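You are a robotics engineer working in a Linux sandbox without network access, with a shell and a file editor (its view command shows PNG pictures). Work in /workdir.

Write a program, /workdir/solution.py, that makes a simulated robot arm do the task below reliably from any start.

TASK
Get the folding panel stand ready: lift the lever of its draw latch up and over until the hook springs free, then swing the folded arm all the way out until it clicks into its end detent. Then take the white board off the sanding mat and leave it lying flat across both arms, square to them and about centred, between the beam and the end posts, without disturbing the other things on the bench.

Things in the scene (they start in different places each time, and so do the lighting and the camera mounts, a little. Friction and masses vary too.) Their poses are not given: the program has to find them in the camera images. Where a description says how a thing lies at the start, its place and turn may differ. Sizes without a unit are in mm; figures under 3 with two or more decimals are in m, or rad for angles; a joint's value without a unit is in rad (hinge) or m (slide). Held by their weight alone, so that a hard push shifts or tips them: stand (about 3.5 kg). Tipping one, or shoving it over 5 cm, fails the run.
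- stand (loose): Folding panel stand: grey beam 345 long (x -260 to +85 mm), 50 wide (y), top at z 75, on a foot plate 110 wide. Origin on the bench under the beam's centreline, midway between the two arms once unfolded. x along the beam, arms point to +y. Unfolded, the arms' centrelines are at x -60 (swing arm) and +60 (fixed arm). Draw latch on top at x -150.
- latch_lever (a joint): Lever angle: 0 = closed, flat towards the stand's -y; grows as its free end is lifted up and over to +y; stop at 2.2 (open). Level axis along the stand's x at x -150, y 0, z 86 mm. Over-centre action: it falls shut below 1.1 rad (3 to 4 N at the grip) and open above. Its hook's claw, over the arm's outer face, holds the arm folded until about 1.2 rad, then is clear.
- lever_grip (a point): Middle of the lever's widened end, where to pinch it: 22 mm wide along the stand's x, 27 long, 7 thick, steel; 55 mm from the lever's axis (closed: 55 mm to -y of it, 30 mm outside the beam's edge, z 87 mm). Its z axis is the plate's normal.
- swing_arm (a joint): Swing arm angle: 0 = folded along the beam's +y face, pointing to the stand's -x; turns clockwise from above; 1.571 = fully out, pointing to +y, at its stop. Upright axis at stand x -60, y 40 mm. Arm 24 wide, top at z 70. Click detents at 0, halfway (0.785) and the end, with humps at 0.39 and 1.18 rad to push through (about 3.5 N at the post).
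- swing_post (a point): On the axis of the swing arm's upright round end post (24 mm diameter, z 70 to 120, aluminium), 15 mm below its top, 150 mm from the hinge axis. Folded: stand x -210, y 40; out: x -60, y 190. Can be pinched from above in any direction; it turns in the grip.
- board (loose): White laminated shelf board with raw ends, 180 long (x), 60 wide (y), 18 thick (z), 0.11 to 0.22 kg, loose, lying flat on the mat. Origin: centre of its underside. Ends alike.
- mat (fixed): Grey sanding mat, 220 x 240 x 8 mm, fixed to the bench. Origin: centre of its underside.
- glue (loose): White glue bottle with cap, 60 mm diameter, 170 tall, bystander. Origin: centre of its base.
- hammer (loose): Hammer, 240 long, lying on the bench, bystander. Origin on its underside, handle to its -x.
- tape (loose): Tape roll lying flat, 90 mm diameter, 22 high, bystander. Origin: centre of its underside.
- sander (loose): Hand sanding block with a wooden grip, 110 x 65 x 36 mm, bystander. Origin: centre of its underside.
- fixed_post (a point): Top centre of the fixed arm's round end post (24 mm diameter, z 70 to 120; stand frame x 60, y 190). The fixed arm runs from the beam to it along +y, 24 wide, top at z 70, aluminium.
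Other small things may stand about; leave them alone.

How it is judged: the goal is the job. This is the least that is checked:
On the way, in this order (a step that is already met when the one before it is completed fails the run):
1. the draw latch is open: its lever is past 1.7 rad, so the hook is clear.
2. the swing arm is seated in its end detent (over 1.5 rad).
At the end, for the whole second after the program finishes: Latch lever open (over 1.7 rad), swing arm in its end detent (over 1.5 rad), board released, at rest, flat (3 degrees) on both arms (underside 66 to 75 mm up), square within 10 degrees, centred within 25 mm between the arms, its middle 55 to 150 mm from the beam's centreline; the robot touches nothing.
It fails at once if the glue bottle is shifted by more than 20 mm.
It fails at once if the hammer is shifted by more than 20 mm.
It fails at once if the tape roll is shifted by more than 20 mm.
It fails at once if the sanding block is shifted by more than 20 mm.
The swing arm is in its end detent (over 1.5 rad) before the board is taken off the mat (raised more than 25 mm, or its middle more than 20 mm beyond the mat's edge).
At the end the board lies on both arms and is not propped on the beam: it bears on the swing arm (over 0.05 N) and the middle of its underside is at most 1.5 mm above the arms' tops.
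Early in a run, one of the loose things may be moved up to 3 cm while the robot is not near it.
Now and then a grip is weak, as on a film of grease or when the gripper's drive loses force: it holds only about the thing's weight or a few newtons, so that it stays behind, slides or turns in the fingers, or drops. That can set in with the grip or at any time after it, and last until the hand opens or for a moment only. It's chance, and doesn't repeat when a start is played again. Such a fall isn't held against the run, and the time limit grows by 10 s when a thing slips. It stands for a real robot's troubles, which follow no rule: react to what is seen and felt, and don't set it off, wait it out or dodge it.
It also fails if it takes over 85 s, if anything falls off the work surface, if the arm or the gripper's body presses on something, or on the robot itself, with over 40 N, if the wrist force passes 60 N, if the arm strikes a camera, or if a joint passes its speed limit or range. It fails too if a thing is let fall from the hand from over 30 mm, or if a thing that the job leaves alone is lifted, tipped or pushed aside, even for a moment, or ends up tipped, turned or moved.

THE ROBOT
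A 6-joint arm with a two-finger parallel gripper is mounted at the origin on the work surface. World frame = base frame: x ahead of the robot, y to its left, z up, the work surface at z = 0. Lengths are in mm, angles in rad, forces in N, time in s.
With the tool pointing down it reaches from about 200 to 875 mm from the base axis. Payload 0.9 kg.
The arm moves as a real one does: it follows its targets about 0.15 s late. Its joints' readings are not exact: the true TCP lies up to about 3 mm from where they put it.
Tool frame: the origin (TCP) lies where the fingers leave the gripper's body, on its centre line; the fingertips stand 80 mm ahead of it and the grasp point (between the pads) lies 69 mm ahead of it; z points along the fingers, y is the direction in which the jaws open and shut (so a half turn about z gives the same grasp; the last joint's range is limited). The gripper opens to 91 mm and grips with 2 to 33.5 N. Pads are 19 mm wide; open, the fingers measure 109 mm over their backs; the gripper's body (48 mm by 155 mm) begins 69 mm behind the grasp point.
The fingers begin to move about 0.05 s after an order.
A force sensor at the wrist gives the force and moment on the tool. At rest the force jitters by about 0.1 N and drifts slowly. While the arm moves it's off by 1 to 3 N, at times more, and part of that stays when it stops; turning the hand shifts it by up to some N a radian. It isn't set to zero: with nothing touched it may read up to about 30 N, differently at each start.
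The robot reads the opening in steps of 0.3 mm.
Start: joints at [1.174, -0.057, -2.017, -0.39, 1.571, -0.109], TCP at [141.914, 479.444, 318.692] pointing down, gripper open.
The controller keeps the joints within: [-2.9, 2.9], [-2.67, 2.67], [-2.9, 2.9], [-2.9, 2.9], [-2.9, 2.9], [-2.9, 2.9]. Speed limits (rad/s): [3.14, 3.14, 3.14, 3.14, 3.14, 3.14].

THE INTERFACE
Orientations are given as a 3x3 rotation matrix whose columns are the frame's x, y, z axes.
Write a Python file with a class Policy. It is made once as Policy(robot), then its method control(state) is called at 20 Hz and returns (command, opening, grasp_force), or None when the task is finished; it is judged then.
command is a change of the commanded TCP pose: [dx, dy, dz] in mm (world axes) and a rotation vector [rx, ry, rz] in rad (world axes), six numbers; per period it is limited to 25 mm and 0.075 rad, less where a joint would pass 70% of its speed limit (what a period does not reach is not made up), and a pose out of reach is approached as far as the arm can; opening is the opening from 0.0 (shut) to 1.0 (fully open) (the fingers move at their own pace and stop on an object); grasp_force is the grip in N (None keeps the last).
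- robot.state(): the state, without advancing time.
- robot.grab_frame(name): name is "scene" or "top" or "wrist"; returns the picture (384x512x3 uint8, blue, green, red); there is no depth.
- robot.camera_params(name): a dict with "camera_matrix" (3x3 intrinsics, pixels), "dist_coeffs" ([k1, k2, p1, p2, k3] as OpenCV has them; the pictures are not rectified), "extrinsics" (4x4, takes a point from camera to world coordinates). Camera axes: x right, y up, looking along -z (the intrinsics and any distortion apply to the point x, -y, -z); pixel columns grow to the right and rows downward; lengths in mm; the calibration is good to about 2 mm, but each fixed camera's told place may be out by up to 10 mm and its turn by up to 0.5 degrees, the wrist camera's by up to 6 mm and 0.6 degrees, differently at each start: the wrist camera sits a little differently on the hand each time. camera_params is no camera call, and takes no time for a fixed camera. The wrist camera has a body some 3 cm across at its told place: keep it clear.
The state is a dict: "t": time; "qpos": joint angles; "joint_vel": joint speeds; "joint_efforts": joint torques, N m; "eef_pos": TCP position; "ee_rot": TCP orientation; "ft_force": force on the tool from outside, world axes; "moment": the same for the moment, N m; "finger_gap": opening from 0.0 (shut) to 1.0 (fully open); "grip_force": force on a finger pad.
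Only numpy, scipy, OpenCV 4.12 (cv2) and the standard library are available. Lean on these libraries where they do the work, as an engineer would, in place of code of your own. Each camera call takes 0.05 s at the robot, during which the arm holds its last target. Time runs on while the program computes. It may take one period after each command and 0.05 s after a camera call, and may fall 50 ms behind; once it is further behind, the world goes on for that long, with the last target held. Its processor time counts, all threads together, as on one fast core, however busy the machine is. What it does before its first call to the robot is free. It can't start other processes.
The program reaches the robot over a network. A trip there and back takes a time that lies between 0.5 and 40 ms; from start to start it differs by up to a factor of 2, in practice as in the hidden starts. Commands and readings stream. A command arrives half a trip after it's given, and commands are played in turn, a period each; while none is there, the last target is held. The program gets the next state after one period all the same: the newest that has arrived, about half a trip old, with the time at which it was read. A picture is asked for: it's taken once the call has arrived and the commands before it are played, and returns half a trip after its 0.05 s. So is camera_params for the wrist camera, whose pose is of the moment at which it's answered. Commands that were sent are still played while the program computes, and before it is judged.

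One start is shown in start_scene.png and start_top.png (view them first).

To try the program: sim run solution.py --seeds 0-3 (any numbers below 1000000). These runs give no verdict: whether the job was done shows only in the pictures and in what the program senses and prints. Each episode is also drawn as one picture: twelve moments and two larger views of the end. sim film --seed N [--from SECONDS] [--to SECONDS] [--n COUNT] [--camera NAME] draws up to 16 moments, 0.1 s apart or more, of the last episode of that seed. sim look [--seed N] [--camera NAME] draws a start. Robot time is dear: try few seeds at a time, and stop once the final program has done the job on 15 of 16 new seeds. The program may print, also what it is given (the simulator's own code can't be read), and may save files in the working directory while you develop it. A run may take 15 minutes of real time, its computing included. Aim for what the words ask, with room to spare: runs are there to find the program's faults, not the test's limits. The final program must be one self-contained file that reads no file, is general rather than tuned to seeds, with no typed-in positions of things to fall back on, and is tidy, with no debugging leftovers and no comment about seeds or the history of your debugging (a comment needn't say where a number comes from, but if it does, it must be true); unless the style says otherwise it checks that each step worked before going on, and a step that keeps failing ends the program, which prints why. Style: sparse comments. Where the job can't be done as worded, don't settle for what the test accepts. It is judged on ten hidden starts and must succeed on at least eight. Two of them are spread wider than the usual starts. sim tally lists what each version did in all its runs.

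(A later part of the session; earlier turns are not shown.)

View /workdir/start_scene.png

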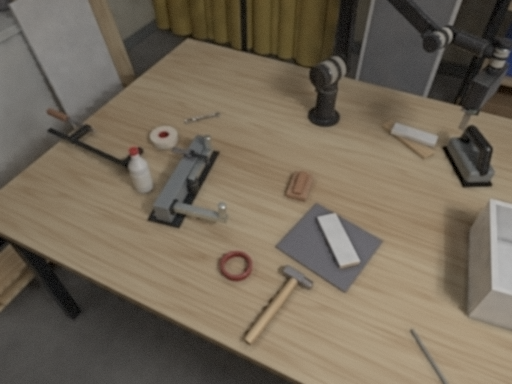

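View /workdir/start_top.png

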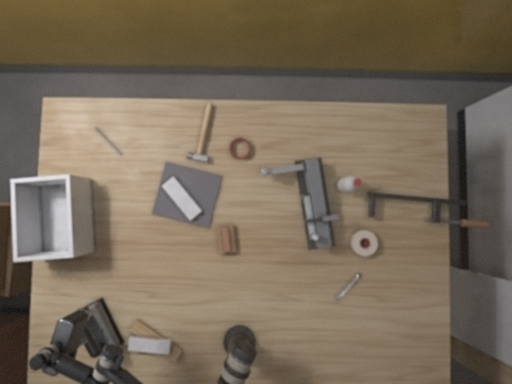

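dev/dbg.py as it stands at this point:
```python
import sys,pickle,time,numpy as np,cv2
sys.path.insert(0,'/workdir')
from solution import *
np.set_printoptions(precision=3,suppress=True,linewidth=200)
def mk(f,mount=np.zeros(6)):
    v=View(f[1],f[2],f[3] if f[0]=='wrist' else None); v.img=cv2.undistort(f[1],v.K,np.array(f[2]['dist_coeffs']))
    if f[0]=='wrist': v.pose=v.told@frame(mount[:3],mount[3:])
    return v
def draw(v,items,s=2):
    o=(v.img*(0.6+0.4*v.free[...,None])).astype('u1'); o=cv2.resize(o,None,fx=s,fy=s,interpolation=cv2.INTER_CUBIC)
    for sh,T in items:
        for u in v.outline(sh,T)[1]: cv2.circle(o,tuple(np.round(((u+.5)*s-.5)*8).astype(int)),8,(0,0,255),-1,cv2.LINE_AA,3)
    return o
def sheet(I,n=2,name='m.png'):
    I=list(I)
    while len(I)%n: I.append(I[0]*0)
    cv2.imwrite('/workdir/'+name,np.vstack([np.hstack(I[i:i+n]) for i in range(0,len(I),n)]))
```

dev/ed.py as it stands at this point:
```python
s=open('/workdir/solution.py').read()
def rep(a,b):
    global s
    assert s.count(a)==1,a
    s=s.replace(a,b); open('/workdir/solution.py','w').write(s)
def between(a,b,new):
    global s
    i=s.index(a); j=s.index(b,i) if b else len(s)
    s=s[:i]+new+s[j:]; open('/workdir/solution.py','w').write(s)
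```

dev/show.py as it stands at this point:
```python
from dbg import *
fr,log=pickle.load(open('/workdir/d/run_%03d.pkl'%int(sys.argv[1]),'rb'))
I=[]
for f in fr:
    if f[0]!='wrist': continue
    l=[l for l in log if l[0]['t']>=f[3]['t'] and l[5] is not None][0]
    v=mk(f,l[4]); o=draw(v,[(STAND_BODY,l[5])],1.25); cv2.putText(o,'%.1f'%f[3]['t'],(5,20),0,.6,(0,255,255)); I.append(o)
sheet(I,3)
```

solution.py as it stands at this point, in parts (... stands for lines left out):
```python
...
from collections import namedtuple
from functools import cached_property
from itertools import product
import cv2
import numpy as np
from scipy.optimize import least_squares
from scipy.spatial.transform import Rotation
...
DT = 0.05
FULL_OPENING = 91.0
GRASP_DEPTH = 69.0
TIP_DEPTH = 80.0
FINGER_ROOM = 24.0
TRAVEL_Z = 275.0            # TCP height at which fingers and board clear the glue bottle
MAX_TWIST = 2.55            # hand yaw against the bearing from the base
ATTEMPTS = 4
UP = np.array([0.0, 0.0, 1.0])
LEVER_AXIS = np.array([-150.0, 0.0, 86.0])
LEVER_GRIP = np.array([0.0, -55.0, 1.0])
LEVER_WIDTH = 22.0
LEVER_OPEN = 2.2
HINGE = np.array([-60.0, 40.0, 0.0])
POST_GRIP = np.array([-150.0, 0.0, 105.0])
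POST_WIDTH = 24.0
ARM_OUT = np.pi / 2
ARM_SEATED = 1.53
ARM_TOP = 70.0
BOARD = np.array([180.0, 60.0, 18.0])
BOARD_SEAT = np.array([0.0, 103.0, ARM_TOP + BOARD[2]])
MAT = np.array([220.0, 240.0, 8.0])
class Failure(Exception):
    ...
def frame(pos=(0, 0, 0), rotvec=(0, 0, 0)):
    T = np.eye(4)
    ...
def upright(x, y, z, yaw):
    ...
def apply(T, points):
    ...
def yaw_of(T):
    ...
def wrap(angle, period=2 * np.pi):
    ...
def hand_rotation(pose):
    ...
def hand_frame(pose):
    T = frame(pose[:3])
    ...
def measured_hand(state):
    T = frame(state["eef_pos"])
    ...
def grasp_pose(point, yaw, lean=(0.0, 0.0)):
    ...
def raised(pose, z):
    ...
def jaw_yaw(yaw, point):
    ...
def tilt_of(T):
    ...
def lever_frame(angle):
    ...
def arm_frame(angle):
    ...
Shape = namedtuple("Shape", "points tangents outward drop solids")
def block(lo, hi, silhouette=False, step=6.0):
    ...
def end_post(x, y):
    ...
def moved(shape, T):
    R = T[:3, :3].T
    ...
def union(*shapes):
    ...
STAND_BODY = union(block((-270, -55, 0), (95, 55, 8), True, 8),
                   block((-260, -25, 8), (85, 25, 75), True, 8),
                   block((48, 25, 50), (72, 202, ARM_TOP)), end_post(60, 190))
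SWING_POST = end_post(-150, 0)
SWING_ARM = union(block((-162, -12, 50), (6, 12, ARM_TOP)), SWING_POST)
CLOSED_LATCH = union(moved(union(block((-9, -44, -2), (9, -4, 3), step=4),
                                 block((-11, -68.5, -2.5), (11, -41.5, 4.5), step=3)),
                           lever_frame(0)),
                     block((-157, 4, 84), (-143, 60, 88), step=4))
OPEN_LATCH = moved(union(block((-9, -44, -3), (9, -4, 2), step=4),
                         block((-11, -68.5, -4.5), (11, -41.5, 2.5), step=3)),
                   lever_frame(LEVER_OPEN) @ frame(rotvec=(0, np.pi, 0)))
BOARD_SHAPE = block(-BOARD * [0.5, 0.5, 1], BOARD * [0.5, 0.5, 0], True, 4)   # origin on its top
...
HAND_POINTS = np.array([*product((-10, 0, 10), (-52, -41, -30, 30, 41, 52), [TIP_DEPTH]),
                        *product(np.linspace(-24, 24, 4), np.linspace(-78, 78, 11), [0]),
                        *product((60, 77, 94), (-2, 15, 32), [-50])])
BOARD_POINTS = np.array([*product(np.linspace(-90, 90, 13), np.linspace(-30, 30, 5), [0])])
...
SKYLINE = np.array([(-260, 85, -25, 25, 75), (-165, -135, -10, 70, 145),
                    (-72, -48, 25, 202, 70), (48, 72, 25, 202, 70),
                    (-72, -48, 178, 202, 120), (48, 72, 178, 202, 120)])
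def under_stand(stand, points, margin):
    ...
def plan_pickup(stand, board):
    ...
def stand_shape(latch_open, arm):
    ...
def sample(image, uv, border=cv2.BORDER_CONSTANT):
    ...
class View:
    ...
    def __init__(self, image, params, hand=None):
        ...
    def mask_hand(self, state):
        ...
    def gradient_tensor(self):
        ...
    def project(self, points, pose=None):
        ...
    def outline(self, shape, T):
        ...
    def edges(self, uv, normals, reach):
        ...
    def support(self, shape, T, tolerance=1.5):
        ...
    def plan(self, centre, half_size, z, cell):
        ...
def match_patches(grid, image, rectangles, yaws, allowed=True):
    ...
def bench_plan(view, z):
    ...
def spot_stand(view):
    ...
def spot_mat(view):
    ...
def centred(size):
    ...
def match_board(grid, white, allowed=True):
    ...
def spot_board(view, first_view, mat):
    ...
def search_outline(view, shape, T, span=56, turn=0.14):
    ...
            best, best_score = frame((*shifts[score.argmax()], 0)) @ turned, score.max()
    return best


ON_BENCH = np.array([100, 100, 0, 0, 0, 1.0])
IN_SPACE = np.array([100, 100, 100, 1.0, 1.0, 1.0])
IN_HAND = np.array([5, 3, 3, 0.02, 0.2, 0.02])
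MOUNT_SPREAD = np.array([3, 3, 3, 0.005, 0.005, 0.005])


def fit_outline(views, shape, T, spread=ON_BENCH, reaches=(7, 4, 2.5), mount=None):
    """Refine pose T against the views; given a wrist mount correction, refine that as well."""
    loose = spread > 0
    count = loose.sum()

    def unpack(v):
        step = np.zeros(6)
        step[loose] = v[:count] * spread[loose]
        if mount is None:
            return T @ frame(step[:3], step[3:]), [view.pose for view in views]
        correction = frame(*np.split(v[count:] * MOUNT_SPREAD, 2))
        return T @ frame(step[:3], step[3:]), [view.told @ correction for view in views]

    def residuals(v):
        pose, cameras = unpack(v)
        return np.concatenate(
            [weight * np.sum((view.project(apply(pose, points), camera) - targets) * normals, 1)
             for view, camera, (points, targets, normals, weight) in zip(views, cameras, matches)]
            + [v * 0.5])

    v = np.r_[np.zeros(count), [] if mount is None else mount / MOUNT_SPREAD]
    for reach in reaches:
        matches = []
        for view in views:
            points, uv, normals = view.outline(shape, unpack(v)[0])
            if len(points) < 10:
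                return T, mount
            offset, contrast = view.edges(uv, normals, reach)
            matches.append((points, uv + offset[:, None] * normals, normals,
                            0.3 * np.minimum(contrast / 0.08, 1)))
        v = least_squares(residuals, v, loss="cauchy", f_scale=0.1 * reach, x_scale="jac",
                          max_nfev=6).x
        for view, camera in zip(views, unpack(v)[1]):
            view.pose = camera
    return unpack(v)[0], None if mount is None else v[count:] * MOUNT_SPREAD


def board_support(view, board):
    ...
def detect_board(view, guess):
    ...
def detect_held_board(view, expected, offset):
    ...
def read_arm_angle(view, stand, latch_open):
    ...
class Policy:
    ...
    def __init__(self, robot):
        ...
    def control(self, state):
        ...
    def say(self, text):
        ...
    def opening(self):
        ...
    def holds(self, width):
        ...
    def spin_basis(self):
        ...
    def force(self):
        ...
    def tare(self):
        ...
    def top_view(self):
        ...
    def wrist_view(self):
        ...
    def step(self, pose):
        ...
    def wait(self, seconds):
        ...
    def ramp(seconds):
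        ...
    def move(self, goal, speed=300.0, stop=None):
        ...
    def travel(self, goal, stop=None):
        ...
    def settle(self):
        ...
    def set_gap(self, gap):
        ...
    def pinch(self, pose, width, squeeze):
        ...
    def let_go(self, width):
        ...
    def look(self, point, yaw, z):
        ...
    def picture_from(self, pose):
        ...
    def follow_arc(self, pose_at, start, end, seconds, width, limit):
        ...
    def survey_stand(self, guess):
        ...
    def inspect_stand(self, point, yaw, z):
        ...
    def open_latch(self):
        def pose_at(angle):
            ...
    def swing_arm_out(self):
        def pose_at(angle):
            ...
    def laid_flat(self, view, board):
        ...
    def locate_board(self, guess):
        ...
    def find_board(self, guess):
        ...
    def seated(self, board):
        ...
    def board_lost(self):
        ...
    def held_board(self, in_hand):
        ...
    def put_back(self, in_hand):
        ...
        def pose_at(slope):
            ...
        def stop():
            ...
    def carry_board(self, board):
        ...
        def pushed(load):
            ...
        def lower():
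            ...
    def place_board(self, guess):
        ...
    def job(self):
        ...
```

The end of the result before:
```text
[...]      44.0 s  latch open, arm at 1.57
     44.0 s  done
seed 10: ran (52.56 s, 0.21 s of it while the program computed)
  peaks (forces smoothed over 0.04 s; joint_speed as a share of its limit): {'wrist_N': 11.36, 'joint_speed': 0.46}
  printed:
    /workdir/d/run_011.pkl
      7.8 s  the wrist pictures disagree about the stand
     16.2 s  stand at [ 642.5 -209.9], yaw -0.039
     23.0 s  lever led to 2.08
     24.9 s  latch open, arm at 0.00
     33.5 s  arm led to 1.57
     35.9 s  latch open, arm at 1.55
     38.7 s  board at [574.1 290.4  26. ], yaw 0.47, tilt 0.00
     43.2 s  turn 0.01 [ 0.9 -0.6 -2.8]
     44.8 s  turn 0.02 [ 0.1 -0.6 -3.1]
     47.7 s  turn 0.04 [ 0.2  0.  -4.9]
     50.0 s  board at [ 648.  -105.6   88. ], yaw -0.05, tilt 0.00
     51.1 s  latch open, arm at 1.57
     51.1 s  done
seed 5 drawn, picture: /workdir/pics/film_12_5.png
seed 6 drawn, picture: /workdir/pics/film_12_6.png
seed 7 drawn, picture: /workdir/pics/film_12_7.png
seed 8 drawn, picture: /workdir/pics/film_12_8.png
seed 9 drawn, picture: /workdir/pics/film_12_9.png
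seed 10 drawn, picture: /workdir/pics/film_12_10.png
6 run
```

```bash
cd /workdir/dev; python3 show.py 6; mv ../m.png ../m2.png; python3 - <<'E'
from dbg import *
I=[]
for n,ks in((7,(5,7,8,9,11)),(8,(6,7,8)),(11,(1,2,3,4))):
  fr,log=pickle.load(open('/workdir/d/run_%03d.pkl'%n,'rb'))
  for k in ks:
    f=fr[k];l=[l for l in log if l[0]['t']>=f[3]['t'] and l[5] is not None][0]
    o=draw(mk(f,l[4]),[(stand_shape(n!=11,1.571*(n!=11)),l[5])],1.25); cv2.putText(o,'%d %s %.1f'%(n,f[0],f[3]['t']),(5,20),0,.6,(0,255,255)); I.append(o)
sheet(I,3)
E
```

View /workdir/m2.png

View /workdir/m.png

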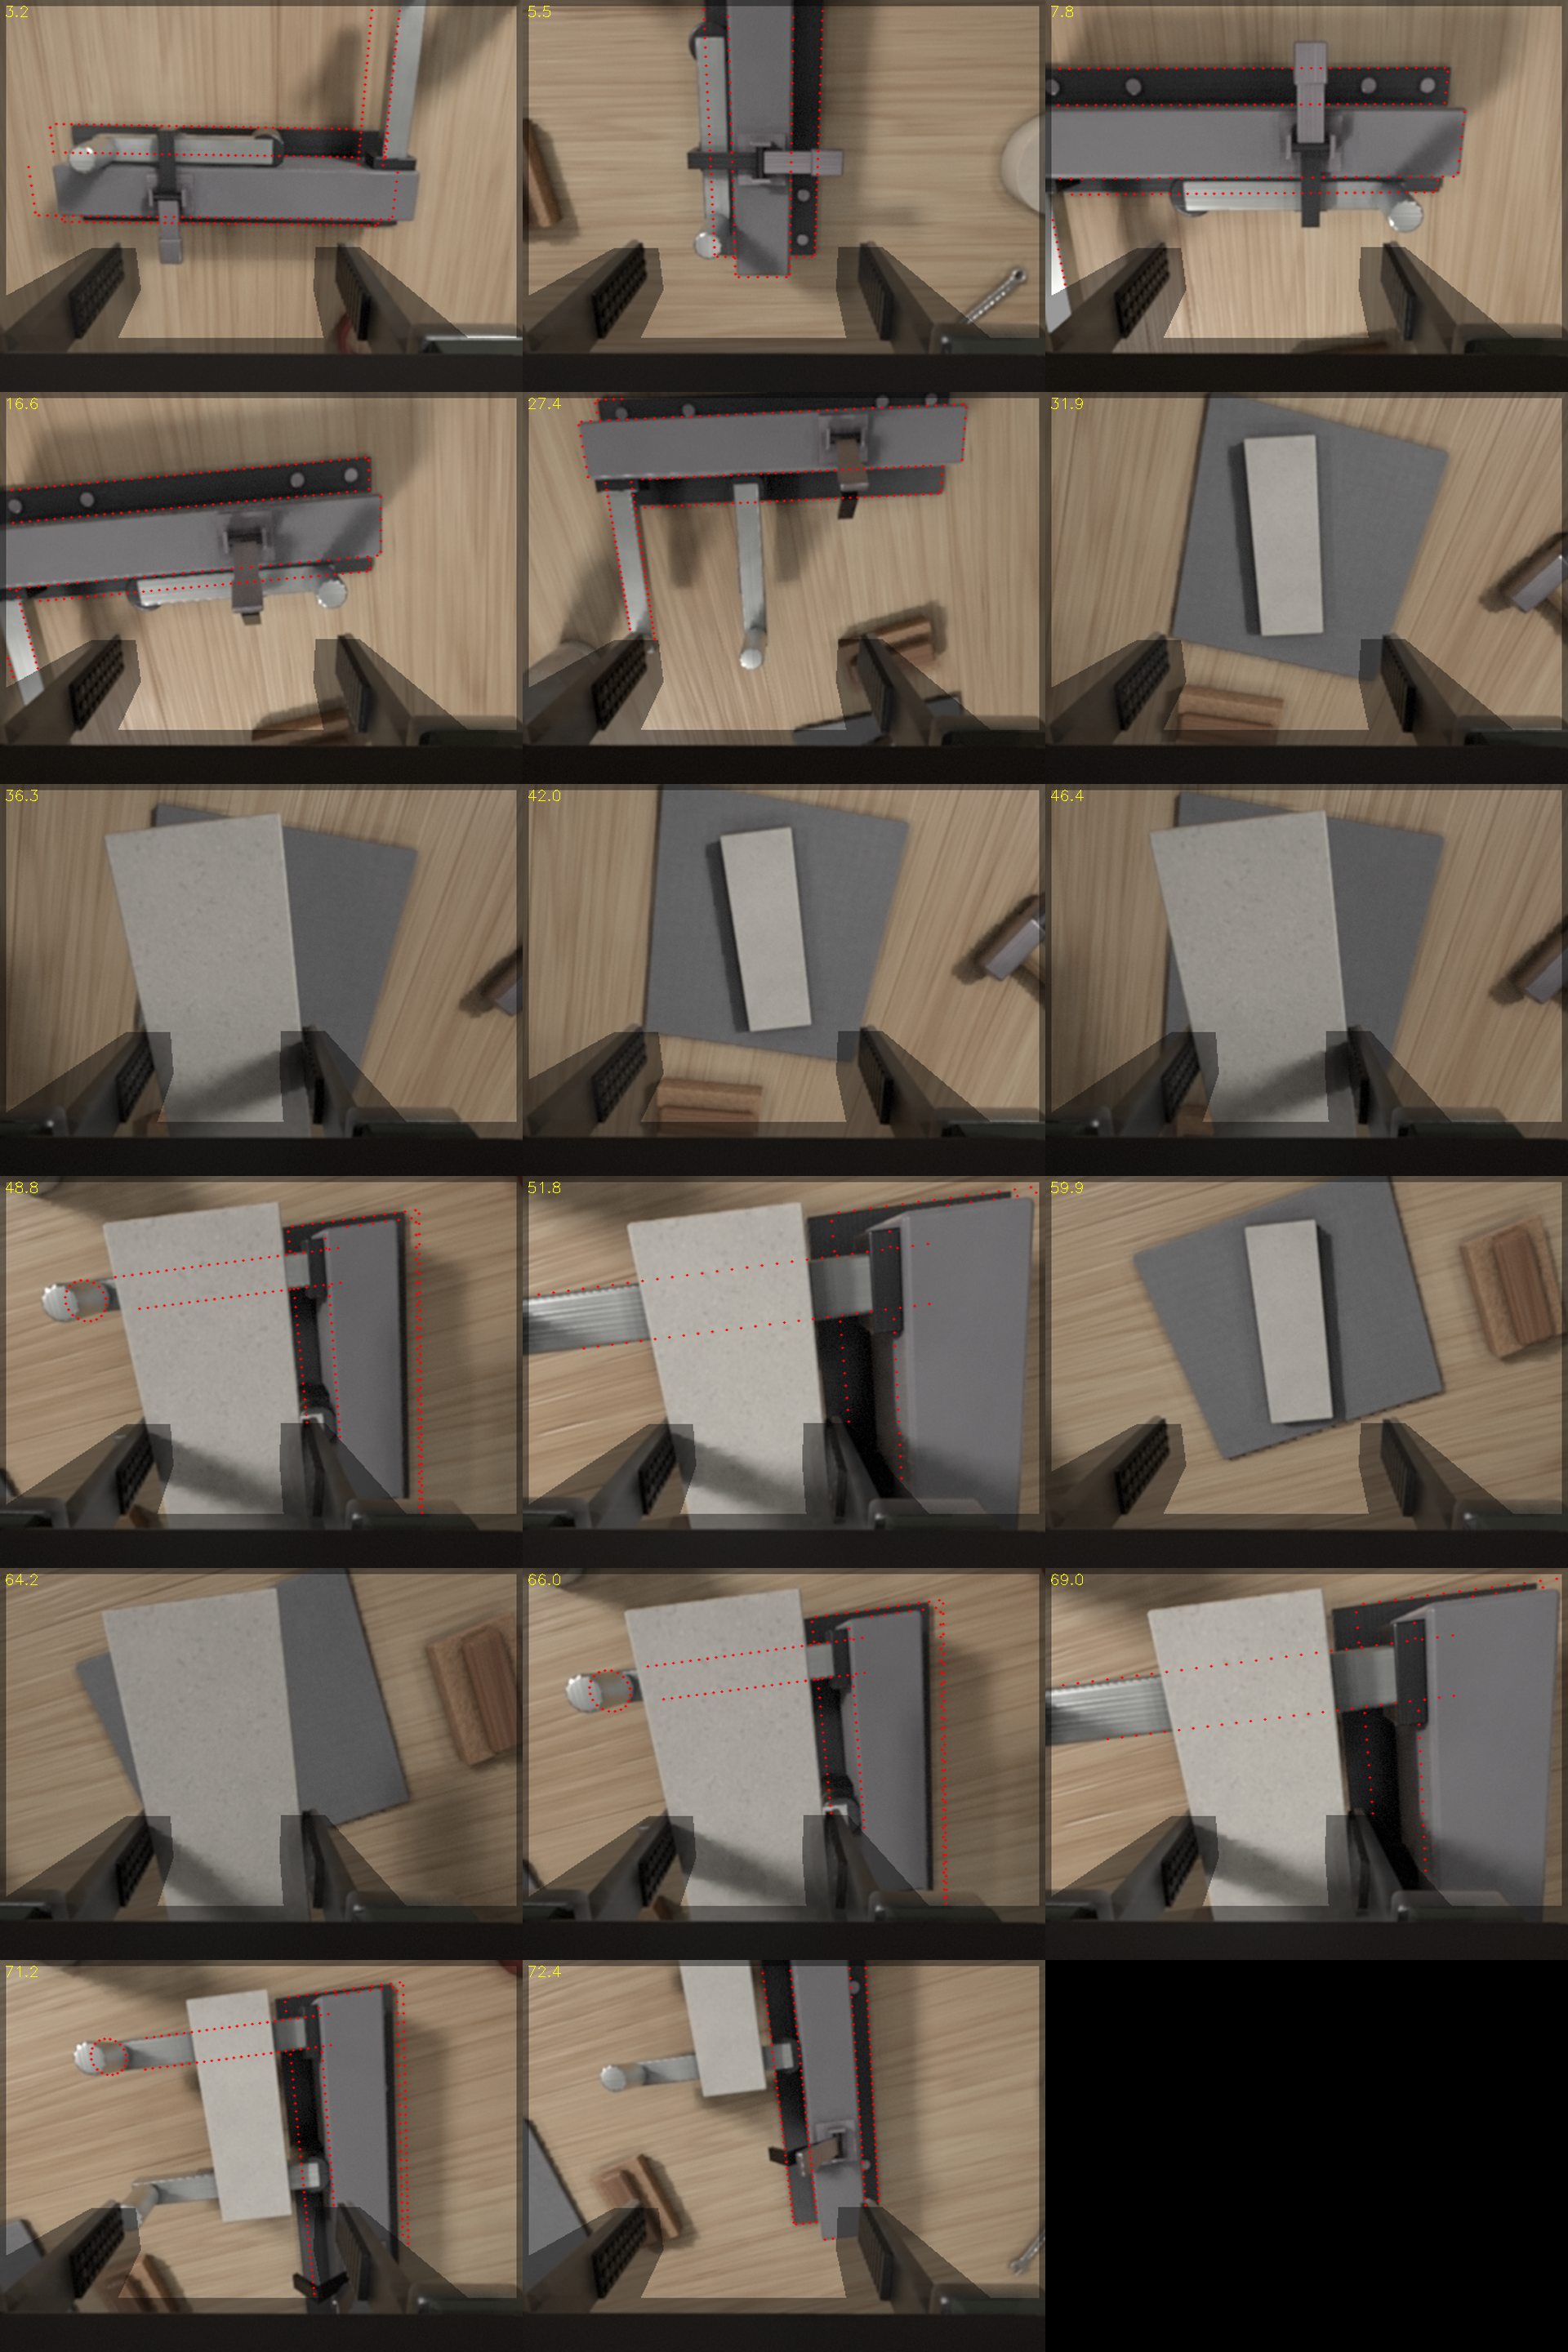

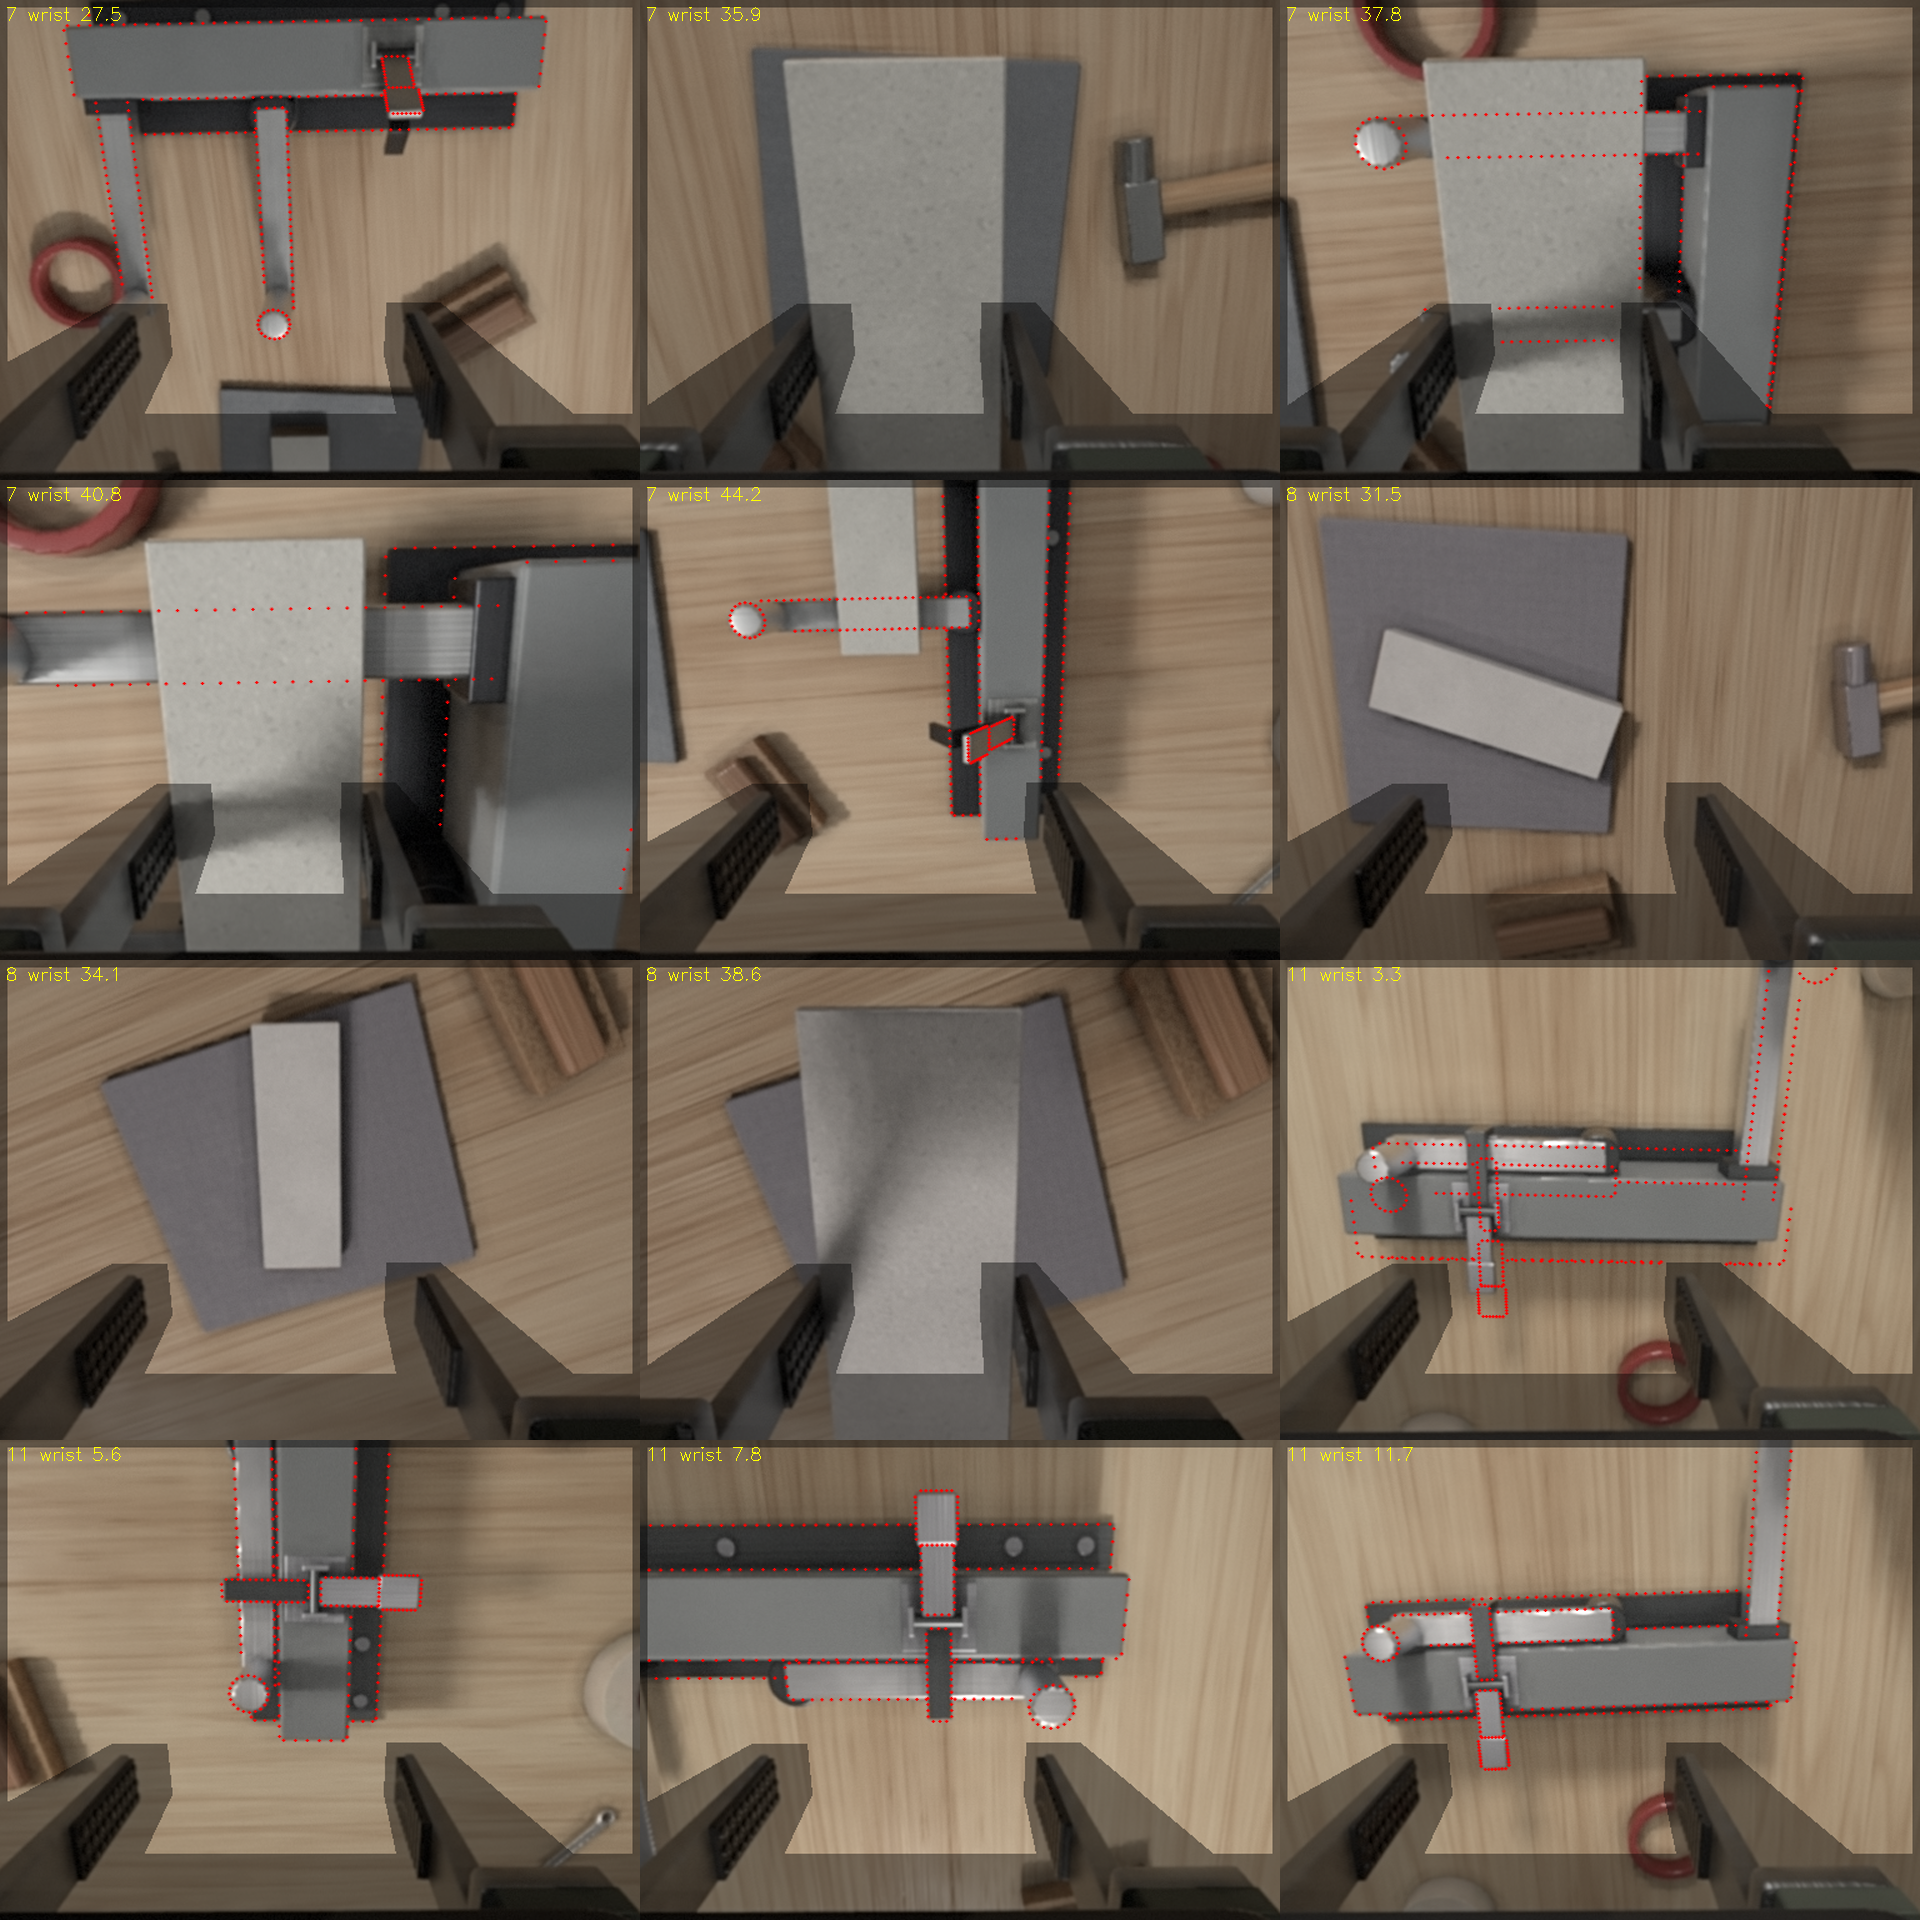

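```bash
cd /workdir/dev; python3 - <<'E'
from ed import *
between("    def residuals(v):","    v = np.r_[np.zeros(count)",'''    def residuals(v):
        pose, cameras = unpack(v)
        terms = [v]
        for view, camera, (points, targets, normals, weight) in zip(views, cameras, matches):
            miss = np.sum((view.project(apply(pose, points), camera) - targets) * normals, 1)
            terms.append(weight * miss / (1 + (2 * miss / reach) ** 2) ** 0.4)
        return np.concatenate(terms)

''')
rep("0.3 * np.minimum(contrast","0.2 * np.minimum(contrast")
between("        v = least_squares(","        for view, camera in zip(views, unpack",'''        v = least_squares(residuals, v, x_scale="jac", max_nfev=6).x
''')
rep("[3, 3, 3, 0.005, 0.005, 0.005]","[3, 3, 3, 0.004, 0.004, 0.004]")
E
cat > t5.py <<'E'
from dbg import *
sh=stand_shape(False,0)
for n,k0 in [(1,1),(2,1),(3,1),(4,1),(6,1),(7,1),(8,1),(9,1),(10,1),(11,1),(11,4)]:
  fr,log=pickle.load(open('/workdir/d/run_%03d.pkl'%int(n),'rb'))
  g=spot_stand(mk(fr[0])); V=[mk(f) for f in fr[k0:k0+3]]; G=[]; t=time.time()
  for v in V:
      g=search_outline(v,sh,g); g,_=fit_outline([v],sh,g,reaches=(7,)); G.append(g)
  T,m=fit_outline(V,sh,g,reaches=(12,7,4,2.5),mount=np.zeros(6)); D=[]
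  for v in V:
      U=fit_outline([v],sh,search_outline(v,sh,T,40,0.07))[0]; P=[[-210,40,0],[-60,40,0]]; D.append(np.linalg.norm(apply(U,P)-apply(T,P),axis=1).max())
  print(n,T[:2,3],yaw_of(T).round(3),m,np.array(D),np.array([v.support(sh,T) for v in V]),'%.2f'%(time.time()-t))
I=[]
for n in (2,6,7,8,9,10):
  fr,log=pickle.load(open('/workdir/d/run_%03d.pkl'%int(n),'rb')); v=mk(fr[0]); g,gr,w,_=bench_plan(v,26); M=spot_mat(v); B=spot_board(v,v,M)
  I+=[draw(v,[(BOARD_SHAPE,B)],1.25),cv2.resize(cv2.cvtColor((np.rot90(w)[:,::-1]*255).astype('u1'),cv2.COLOR_GRAY2BGR),(640,480))]
sheet(I,4)
fr,log=pickle.load(open('/workdir/d/run_007.pkl','rb'));v=mk(fr[-1],log[-1][4]);S=log[-1][5]
for a in (0,1.55,1.571): print(a,v.support(stand_shape(True,a),S),v.support(SWING_POST,S@arm_frame(a)))
E
OMP_NUM_THREADS=1 python3 t5.py
```

View /workdir/m.png

```text
1 [ 612.334 -205.483] 0.095 [-0.391 -1.816 -3.887  0.002  0.001  0.002] [0.882 0.631 0.443] [0.721 0.762 0.797] 1.17
2 [ 678.461 -167.827] 0.12 [ 0.397  1.006 -2.707  0.001  0.001  0.001] [0.365 0.615 0.287] [0.79  0.76  0.817] 1.15
3 [ 675.937 -170.646] 0.287 [ 3.662 -1.211 -3.564  0.001  0.002  0.002] [0.412 0.752 0.356] [0.708 0.734 0.758] 1.34
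4 [ 643.278 -162.879] -0.106 [-1.239 -1.953 -6.104  0.001 -0.001  0.   ] [0.148 0.183 0.046] [0.782 0.804 0.834] 1.21
6 [ 564.499 -201.133] -0.02 [ 1.852  1.137 -4.82   0.     0.001  0.001] [33.83   9.554  0.408] [0.405 0.407 0.711] 1.01
7 [ 605.791 -180.534] -0.038 [ 1.319  0.134 -3.626  0.001  0.001  0.002] [0.427 0.869 0.44 ] [0.759 0.735 0.81 ] 1.12
8 [ 652.096 -238.352] -0.048 [-1.054  0.123 -1.577  0.001  0.     0.001] [0.401 0.642 0.31 ] [0.811 0.695 0.778] 1.20
9 [ 672.06  -231.105] 0.072 [ 0.941 -0.016 -3.783  0.     0.     0.001] [0.174 0.357 0.155] [0.784 0.782 0.833] 1.08
10 [ 647.806 -102.422] -0.055 [-2.196  2.172 -2.619 -0.001 -0.001  0.   ] [0.261 0.339 0.171] [0.757 0.733 0.781] 0.95
11 [ 642.567 -205.957] -0.019 [ 4.025 -0.043 -5.627  0.     0.002 -0.   ] [17.953  0.605  0.254] [0.14  0.734 0.719] 0.96
11 [ 642.875 -207.754] -0.022 [ 3.884 -0.603 -7.39   0.001  0.003  0.002] [0.487 0.764 0.264] [0.78  0.741 0.766] 1.04
0 0.8010801492765995 0.34872280899559926
1.55 0.7317464272008163 0.44366810801997775
1.571 0.7704145785219689 0.5419055734688334
```

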